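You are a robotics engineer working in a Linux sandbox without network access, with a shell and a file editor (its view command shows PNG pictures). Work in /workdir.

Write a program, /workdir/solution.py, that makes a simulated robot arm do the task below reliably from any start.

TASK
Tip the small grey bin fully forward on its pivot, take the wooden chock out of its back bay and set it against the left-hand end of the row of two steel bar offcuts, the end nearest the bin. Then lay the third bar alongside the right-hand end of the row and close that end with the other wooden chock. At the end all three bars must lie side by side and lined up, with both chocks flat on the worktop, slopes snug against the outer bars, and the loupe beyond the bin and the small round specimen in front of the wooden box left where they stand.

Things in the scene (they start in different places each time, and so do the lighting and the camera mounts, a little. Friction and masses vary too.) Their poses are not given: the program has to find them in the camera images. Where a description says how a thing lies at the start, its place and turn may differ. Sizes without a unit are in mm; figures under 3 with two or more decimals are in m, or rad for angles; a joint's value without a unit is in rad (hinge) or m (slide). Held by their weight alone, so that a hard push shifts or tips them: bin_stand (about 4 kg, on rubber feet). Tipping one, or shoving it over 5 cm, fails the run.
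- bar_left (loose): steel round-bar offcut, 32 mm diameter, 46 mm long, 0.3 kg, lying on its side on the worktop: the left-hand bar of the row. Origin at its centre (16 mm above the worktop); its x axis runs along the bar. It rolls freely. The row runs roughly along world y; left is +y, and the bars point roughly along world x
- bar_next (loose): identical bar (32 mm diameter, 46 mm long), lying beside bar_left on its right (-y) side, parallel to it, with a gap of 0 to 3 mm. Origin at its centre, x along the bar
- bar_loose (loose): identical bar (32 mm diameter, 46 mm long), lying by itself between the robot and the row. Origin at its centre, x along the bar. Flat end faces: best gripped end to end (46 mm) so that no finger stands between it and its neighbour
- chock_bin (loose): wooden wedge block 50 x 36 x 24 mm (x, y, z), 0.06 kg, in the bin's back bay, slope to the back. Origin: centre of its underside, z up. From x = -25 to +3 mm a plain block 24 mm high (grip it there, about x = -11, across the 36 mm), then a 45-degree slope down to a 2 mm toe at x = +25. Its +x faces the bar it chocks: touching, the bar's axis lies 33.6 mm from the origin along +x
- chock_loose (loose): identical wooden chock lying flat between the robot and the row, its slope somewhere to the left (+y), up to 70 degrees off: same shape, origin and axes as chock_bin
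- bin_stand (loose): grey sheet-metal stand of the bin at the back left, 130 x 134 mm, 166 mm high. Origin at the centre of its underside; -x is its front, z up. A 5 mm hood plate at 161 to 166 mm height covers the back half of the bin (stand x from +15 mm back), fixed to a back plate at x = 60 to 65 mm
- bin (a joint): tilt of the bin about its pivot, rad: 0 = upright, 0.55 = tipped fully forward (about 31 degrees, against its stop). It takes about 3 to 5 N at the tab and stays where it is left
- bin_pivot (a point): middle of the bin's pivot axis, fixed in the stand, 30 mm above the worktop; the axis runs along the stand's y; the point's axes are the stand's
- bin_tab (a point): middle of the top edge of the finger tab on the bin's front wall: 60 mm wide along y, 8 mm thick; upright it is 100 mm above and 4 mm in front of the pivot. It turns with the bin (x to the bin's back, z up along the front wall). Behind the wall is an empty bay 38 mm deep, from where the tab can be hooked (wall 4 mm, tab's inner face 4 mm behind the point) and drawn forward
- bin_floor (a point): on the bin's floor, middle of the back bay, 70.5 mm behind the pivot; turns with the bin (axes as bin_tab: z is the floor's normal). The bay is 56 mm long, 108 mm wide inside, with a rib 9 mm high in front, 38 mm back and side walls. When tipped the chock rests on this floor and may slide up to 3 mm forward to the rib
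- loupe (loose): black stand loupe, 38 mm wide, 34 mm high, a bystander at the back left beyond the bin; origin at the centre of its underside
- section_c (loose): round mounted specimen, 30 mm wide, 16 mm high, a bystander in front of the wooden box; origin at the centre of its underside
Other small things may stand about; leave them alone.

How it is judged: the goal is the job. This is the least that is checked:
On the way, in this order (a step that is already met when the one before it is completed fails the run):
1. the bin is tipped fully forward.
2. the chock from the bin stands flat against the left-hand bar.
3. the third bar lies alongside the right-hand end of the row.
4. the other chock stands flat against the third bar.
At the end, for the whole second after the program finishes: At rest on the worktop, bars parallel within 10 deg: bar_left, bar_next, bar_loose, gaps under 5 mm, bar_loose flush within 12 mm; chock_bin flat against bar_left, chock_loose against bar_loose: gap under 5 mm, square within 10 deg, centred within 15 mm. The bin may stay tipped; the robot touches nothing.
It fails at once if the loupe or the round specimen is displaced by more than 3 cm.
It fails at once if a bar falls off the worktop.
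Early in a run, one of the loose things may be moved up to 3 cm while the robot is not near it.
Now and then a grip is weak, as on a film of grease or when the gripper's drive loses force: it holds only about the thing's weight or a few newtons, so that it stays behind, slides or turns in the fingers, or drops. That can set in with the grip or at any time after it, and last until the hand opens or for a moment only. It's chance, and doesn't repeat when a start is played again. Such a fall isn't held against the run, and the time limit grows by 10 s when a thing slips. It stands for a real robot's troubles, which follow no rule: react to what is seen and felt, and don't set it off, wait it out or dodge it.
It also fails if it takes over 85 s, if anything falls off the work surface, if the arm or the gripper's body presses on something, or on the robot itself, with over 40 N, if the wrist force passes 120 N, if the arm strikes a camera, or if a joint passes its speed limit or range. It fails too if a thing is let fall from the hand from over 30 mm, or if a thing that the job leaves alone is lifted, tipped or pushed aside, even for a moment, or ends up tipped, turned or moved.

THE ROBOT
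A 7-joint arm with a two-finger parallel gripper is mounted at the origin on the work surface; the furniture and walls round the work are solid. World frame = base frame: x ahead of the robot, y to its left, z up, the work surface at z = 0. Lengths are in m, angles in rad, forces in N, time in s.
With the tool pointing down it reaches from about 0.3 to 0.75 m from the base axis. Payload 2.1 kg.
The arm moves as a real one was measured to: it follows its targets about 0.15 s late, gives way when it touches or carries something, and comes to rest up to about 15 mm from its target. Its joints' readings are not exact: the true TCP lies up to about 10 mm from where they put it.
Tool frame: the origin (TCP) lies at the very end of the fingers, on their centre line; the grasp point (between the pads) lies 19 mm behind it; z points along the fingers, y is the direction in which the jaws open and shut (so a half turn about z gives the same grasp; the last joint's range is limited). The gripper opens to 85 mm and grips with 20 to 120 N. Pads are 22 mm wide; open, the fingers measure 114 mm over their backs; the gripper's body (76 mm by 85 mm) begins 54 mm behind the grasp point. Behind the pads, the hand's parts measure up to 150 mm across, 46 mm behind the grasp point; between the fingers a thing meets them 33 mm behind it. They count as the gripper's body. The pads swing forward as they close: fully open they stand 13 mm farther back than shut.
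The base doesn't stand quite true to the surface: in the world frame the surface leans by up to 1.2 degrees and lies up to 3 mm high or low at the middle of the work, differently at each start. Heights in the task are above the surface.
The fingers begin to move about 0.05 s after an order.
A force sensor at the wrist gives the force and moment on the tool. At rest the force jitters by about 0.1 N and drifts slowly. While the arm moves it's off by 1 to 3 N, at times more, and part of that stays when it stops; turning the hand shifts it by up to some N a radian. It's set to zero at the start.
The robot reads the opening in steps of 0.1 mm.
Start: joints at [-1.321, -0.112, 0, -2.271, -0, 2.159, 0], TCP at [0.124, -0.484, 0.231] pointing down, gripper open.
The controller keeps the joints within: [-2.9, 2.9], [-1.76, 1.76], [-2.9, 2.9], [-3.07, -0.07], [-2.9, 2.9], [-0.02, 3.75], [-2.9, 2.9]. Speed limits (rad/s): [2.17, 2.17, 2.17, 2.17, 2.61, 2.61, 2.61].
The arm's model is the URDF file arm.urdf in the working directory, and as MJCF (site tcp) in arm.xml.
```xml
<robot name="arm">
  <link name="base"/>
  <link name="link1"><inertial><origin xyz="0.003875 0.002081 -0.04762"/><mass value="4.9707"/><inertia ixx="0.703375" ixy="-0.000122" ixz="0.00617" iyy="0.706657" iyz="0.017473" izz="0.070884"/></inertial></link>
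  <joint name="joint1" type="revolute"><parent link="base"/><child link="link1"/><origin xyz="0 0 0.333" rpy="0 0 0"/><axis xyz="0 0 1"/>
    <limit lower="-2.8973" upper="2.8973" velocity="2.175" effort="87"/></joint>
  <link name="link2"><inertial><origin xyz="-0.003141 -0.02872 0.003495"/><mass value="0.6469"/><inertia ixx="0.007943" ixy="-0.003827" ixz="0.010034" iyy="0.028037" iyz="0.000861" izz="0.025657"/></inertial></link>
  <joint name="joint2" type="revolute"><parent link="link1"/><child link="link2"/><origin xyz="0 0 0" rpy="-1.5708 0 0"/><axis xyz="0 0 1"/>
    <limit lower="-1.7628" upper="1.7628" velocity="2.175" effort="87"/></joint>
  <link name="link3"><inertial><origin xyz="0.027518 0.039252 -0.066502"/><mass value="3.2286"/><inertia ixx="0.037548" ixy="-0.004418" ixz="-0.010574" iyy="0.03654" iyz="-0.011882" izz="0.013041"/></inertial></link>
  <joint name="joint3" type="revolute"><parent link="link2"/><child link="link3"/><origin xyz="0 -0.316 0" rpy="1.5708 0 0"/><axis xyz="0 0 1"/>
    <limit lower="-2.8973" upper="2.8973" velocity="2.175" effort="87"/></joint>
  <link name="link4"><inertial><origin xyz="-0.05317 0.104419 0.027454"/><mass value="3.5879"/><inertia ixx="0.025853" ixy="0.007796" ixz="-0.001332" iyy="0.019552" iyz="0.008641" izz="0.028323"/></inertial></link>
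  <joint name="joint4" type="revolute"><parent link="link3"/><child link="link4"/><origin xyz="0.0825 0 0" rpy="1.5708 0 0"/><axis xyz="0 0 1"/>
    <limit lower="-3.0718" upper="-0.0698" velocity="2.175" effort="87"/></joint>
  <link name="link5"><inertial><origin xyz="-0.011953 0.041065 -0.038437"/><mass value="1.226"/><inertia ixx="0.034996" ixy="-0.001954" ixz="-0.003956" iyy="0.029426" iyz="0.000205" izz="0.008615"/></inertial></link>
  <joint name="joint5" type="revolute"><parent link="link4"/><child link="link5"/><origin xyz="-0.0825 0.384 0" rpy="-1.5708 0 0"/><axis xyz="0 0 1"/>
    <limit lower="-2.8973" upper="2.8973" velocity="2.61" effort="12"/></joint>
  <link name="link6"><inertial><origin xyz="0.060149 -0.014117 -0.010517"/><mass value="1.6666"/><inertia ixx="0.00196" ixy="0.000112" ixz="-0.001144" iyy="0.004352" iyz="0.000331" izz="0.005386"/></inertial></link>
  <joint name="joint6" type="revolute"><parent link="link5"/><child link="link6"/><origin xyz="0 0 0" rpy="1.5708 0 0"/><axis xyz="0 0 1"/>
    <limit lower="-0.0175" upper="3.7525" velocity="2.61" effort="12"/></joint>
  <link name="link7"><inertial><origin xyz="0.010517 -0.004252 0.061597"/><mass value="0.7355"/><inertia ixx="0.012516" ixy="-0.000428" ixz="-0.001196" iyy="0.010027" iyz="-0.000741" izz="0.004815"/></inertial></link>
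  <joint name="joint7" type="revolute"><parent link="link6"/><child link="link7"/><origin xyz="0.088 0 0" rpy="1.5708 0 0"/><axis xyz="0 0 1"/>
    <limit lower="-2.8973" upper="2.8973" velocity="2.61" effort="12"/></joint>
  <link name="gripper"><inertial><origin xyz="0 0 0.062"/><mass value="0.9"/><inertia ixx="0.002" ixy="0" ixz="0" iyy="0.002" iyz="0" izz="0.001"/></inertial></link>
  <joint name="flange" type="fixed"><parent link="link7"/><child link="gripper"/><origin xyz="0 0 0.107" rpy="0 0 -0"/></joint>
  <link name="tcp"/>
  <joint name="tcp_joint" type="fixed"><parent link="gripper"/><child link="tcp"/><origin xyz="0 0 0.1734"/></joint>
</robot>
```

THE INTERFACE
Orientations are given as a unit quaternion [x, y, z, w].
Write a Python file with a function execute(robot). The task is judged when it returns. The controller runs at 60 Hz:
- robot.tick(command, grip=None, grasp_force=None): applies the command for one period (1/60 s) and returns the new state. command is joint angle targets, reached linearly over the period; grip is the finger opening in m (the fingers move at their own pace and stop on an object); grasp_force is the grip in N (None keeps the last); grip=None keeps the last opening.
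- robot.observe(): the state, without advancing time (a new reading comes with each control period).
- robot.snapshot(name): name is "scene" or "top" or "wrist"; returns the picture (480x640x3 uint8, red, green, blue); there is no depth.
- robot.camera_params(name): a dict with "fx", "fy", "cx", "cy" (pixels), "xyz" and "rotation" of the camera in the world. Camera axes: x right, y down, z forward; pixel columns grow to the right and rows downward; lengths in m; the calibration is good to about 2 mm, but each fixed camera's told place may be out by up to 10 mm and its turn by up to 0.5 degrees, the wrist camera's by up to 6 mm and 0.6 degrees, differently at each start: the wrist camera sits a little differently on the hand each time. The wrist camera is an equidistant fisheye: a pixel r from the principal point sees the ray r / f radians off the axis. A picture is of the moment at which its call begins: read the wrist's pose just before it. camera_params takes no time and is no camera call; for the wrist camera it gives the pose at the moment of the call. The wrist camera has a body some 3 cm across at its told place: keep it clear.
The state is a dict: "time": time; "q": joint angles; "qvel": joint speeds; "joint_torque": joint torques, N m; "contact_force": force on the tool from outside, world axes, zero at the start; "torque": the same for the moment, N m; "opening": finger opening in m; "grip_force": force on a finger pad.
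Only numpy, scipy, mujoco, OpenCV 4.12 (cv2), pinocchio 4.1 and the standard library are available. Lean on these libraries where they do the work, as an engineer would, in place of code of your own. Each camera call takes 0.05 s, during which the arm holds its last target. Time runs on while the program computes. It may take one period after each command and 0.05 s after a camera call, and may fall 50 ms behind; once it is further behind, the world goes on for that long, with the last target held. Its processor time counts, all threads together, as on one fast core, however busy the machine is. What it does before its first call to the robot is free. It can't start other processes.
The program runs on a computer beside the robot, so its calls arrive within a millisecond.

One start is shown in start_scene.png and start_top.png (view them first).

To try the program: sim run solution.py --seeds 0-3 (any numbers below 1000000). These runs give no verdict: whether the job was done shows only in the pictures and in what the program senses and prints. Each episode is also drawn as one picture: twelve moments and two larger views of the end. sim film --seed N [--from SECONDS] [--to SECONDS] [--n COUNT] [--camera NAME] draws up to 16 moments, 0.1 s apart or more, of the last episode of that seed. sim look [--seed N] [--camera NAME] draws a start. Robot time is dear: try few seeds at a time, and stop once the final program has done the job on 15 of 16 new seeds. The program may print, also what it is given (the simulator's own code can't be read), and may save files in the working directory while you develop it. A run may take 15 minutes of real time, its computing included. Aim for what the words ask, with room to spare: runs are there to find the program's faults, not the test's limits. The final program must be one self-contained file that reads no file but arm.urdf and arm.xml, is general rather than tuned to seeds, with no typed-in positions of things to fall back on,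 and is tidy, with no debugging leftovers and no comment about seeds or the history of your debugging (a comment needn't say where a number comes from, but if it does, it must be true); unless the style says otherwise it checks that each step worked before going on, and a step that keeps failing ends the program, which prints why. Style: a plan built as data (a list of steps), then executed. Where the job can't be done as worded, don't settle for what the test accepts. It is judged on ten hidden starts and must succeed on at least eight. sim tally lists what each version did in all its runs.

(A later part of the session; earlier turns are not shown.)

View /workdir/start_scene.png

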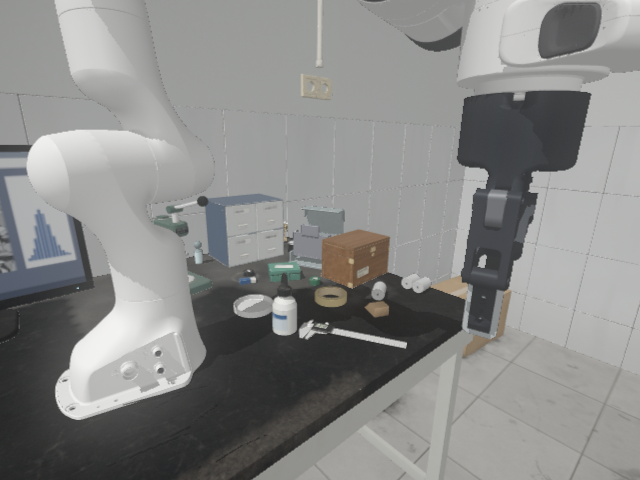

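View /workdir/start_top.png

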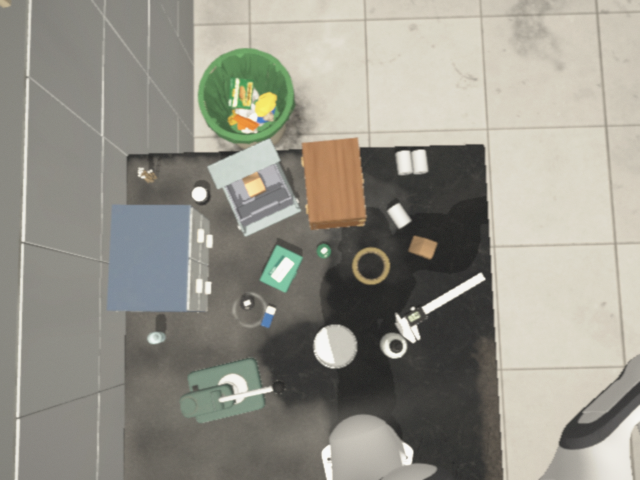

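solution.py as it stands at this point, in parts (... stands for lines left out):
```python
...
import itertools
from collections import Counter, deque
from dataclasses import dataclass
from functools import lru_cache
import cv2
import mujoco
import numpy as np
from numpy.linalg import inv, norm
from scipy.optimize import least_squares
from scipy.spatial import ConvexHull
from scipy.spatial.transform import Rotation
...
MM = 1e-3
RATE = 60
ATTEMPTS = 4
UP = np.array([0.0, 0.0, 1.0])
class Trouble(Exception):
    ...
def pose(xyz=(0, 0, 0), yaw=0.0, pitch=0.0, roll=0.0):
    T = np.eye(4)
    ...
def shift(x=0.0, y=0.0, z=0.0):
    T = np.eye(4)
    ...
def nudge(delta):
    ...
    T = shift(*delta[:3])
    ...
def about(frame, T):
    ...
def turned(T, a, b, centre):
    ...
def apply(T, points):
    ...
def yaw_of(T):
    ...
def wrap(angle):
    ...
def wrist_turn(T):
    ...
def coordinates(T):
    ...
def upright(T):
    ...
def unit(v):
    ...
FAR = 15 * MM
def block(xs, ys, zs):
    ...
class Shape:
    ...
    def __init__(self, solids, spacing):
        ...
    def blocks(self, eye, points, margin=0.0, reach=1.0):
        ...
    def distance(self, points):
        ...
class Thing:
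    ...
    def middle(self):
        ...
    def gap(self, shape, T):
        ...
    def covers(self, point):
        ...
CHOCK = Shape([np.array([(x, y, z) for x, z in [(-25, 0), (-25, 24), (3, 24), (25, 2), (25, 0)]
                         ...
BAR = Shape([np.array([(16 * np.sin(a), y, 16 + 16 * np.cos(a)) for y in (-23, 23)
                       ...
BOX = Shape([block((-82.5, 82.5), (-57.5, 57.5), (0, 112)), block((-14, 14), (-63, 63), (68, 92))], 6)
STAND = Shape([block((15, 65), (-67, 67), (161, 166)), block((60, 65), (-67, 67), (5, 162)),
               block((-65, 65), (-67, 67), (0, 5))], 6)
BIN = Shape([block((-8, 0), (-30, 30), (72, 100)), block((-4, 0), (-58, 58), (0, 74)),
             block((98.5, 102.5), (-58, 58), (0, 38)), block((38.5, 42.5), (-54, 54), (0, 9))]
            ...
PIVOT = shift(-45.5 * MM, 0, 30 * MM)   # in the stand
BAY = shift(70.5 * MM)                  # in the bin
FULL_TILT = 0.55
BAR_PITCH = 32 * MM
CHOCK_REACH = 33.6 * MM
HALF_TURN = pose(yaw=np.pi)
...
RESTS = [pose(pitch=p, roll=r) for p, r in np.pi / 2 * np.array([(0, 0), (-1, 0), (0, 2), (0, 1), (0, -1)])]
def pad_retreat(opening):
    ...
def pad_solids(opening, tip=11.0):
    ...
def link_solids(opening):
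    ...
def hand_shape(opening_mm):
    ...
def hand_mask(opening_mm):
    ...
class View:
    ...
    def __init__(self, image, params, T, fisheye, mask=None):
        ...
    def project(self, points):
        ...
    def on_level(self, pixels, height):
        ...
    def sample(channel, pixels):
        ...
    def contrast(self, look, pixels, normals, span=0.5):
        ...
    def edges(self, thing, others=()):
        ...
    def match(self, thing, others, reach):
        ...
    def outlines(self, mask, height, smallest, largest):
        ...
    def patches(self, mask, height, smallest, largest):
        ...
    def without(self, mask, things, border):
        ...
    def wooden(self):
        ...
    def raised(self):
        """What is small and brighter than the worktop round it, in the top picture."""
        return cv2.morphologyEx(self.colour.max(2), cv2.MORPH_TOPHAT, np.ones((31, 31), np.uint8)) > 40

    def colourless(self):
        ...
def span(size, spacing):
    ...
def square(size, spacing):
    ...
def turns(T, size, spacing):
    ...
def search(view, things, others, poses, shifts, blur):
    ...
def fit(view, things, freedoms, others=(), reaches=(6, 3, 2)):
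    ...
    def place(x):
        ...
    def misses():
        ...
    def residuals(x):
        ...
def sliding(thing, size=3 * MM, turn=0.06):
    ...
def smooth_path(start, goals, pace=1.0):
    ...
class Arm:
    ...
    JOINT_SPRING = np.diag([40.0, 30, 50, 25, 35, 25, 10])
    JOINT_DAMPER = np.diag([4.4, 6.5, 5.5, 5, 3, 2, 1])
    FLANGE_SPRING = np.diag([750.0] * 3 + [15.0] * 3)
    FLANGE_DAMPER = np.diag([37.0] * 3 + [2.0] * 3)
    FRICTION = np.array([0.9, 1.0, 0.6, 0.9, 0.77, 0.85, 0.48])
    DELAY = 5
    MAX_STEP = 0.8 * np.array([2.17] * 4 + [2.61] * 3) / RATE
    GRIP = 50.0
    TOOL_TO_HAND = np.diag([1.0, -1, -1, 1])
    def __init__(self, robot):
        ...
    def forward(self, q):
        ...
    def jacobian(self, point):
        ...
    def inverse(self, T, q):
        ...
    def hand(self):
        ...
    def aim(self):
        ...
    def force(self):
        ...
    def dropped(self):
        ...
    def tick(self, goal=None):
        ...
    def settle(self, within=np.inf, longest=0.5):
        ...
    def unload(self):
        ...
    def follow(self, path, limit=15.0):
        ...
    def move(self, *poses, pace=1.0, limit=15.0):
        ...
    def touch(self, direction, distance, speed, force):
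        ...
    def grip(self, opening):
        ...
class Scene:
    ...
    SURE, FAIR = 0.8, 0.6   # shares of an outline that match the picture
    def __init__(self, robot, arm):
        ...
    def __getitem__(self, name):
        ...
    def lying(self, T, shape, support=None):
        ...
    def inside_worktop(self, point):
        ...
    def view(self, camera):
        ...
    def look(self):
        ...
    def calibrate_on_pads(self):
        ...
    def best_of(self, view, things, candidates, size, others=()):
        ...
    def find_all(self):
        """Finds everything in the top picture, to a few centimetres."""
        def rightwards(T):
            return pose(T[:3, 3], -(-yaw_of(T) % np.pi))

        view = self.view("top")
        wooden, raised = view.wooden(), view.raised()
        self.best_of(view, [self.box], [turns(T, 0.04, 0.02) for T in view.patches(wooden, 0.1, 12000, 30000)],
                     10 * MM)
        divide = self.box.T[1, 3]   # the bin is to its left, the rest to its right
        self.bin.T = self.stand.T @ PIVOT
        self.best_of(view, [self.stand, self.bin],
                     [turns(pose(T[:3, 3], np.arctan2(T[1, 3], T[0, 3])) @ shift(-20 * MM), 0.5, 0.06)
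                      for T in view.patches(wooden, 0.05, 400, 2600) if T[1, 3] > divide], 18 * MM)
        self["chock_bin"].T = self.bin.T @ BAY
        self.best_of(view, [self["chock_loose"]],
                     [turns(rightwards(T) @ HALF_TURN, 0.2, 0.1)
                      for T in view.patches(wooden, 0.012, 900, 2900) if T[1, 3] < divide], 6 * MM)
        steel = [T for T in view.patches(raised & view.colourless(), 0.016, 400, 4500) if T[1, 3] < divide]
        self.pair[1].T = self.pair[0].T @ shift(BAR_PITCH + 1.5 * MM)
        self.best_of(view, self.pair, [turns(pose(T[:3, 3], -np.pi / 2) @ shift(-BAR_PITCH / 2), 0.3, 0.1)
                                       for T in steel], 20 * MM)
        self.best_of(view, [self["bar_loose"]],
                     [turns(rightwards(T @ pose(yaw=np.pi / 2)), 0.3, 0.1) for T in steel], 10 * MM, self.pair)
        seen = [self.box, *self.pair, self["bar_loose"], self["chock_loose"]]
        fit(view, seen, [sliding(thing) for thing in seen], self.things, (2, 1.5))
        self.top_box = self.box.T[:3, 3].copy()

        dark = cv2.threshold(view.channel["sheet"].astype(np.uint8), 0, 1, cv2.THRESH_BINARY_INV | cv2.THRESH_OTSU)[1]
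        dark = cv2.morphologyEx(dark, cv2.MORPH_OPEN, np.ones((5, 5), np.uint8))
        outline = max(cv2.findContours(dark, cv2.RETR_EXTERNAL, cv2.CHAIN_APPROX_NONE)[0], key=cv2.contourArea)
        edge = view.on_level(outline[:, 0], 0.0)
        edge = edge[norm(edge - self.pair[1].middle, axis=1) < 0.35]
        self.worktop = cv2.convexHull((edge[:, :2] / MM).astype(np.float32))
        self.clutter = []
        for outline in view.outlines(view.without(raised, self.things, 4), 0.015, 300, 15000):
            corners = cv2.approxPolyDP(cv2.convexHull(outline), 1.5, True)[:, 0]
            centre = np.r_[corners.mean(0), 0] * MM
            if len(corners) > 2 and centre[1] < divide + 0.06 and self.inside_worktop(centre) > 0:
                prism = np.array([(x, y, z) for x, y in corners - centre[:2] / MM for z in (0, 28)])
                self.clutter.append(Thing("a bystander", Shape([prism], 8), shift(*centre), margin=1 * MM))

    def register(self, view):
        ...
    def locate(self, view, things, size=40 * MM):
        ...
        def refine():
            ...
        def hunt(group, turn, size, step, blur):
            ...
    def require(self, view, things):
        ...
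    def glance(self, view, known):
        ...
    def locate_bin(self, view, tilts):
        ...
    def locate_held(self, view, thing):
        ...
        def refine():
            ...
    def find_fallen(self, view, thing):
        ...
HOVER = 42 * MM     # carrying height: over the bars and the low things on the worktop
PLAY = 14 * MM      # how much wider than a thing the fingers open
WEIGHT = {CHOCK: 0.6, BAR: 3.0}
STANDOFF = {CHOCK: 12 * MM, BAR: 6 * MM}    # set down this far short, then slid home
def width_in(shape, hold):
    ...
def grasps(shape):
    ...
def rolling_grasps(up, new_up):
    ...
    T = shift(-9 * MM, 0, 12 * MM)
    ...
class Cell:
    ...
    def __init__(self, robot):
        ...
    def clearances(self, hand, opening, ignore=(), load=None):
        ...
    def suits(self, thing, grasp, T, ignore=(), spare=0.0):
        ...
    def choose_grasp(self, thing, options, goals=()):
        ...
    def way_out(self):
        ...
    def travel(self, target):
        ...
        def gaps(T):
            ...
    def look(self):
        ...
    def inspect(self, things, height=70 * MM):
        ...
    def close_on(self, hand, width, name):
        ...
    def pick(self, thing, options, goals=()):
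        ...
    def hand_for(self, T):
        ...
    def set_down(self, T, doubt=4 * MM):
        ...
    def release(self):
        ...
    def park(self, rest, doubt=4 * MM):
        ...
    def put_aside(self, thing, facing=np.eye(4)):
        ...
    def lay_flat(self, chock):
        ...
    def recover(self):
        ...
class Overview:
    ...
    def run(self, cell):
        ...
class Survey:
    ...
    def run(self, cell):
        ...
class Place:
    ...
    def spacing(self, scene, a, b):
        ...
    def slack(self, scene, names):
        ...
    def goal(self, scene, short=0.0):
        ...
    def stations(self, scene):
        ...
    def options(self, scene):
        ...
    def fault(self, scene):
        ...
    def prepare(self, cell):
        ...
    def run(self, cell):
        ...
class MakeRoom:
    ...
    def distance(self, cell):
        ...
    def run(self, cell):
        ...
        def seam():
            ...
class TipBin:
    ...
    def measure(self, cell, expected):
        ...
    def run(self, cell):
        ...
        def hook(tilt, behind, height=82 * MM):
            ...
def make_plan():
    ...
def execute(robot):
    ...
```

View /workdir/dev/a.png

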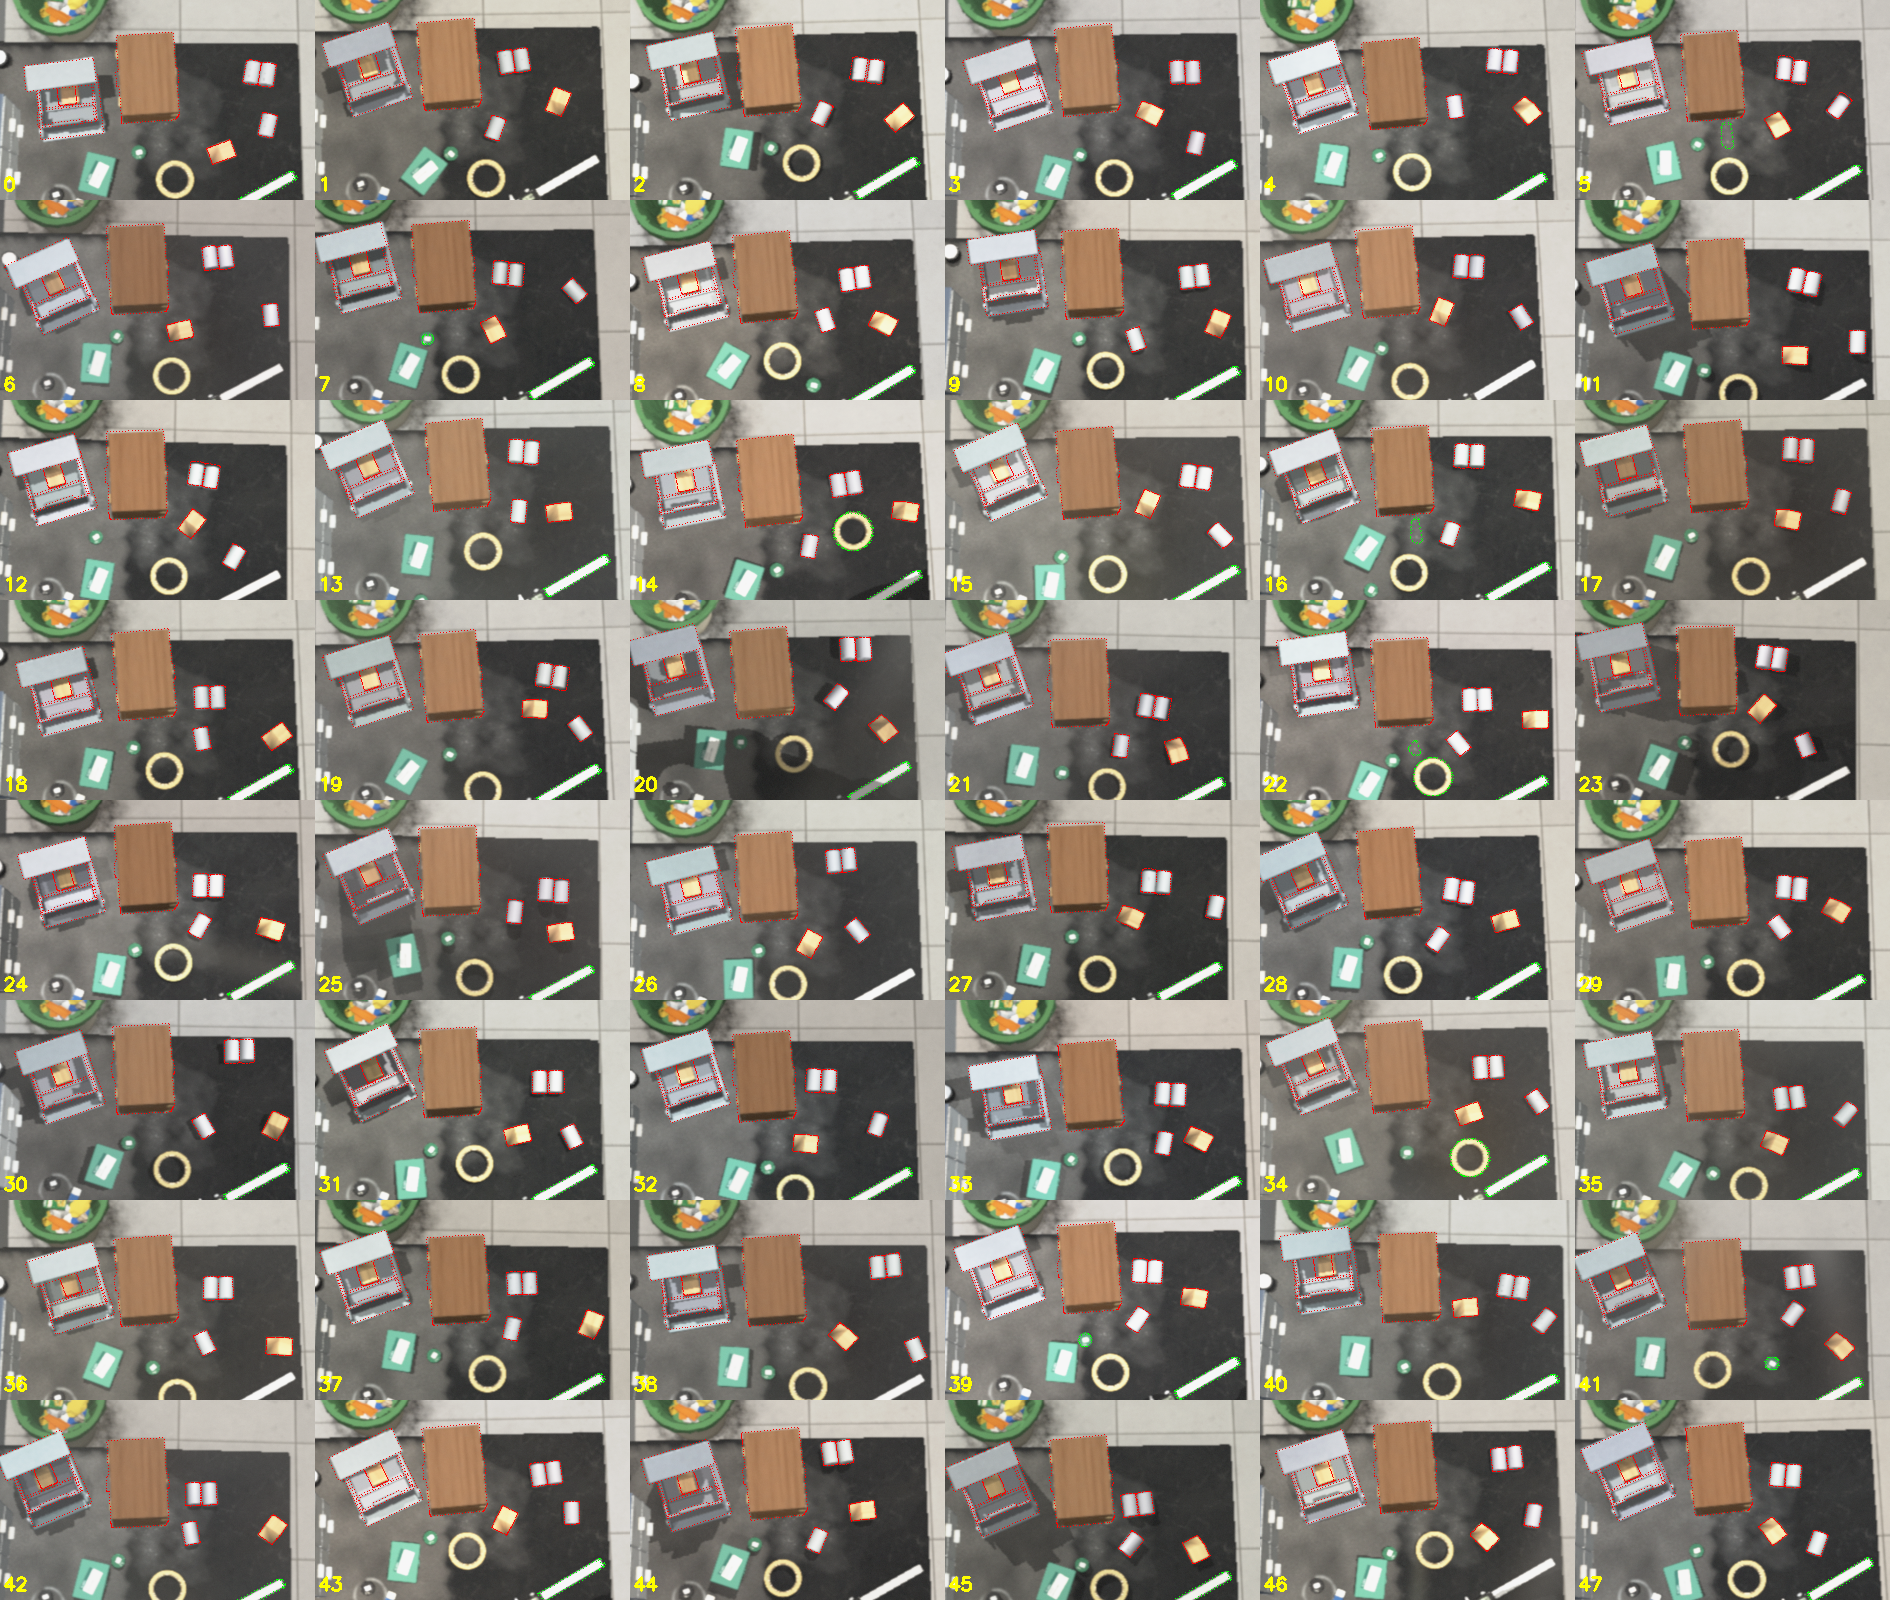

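```bash
cd /workdir; python3 - <<'E'
s=open('solution.py').read()
def rep(a,b):
    global s
    assert s.count(a)==1,a
    s=s.replace(a,b)
rep('''        """What is small and brighter than the worktop round it, in the top picture."""''','''        """By how much small things are brighter than the worktop round them, in the top picture."""''')
rep("np.ones((31, 31), np.uint8)) > 40","np.ones((31, 31), np.uint8))")
rep("view.patches(raised & view.colourless(),","view.patches((raised > 40) & view.colourless(),")
rep("        for outline in view.outlines(view.without(raised, self.things, 4), 0.015, 300, 15000):","        striking = (raised > 85) | (np.ptp(view.colour, axis=2) > 30)\n        for outline in view.outlines(view.without(striking, self.things, 4), 0.015, 300, 15000):")
open('solution.py','w').write(s)
E
OMP_NUM_THREADS=1 python3 dev/t6.py | grep -E "None|not"; sim run dev/rec.py --seeds 2-4
```

View /workdir/dev/a.png

```text
25 D 148 heel -4 shift 0 [None, None, (0, 0)] 0.93 0.05
39 D 53 heel 101 shift 45 [(6, 0), None, (-34, 12)] 1.29 0.13
seed 2: ran (55.1 s, 2.67 s of it while the program computed)
  peaks (forces smoothed over 0.04 s; joint_speed as a share of its limit): {'wrist_N': 20.2, 'joint_speed': 1.06}
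  printed:
    13.2 s, trying to set the bin's chock against the left-hand bar: the hand met an obstacle
    14.6 s, trying to set the bin's chock against the left-hand bar: the hand met an obstacle
    15.9 s, trying to set the bin's chock against the left-hand bar: the hand met an obstacle
    Done after 52.9 s.
    final bar_left:(0.0,-0.0,-0) bar_next:(30.4,0.7,-1) bar_loose:(64.0,0.4,-1) chock_bin:(-33.8,0.4,0) chock_loose:(97.7,0.5,-180) tilt [np.float64(-0.002), np.float64(0.53)] rot [-0.7  1.1  0.2] fix [-5.  -1.2  1. ]
    /workdir/dev/runs/19094670.pkl
seed 3: stopped at 19.10 s: joint 6 passed its speed limit (19.1 s, 0.9 s of it while the program computed)
  peaks (forces smoothed over 0.04 s; joint_speed as a share of its limit): {'wrist_N': 24.03, 'joint_speed': 1.11}
  printed:
    12.1 s, trying to tip the bin: the bin was not found in the wrist picture
seed 4: ran (67.9 s, 3.13 s of it while the program computed)
  peaks (forces smoothed over 0.04 s; joint_speed as a share of its limit): {'wrist_N': 16.2, 'joint_speed': 1.01}
  printed:
    the row is slid 10 mm to the left
    18.6 s, trying to set the bin's chock against the left-hand bar: the hand met an obstacle
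    32.5 s, trying to set the bin's chock against the left-hand bar: chock_bin is 4.6 mm from bar_left, 3.6 mm out of line and 0 degrees askew
    Done after 66.3 s.
    final bar_left:(0.0,0.0,-0) bar_next:(34.1,-0.3,-0) bar_loose:(66.2,-0.7,0) chock_bin:(-32.5,0.3,0) chock_loose:(101.0,-0.5,-180) tilt [np.float64(-0.012), np.float64(0.529)] rot [-0.3  1.5  0.2] fix [ 1.3 -0.2  5.3]
    /workdir/dev/runs/19161031.pkl
seed 2 drawn, picture: /workdir/pics/film_7_2.png
seed 3 drawn, picture: /workdir/pics/film_7_3.png
seed 4 drawn, picture: /workdir/pics/film_7_4.png
3 run
```

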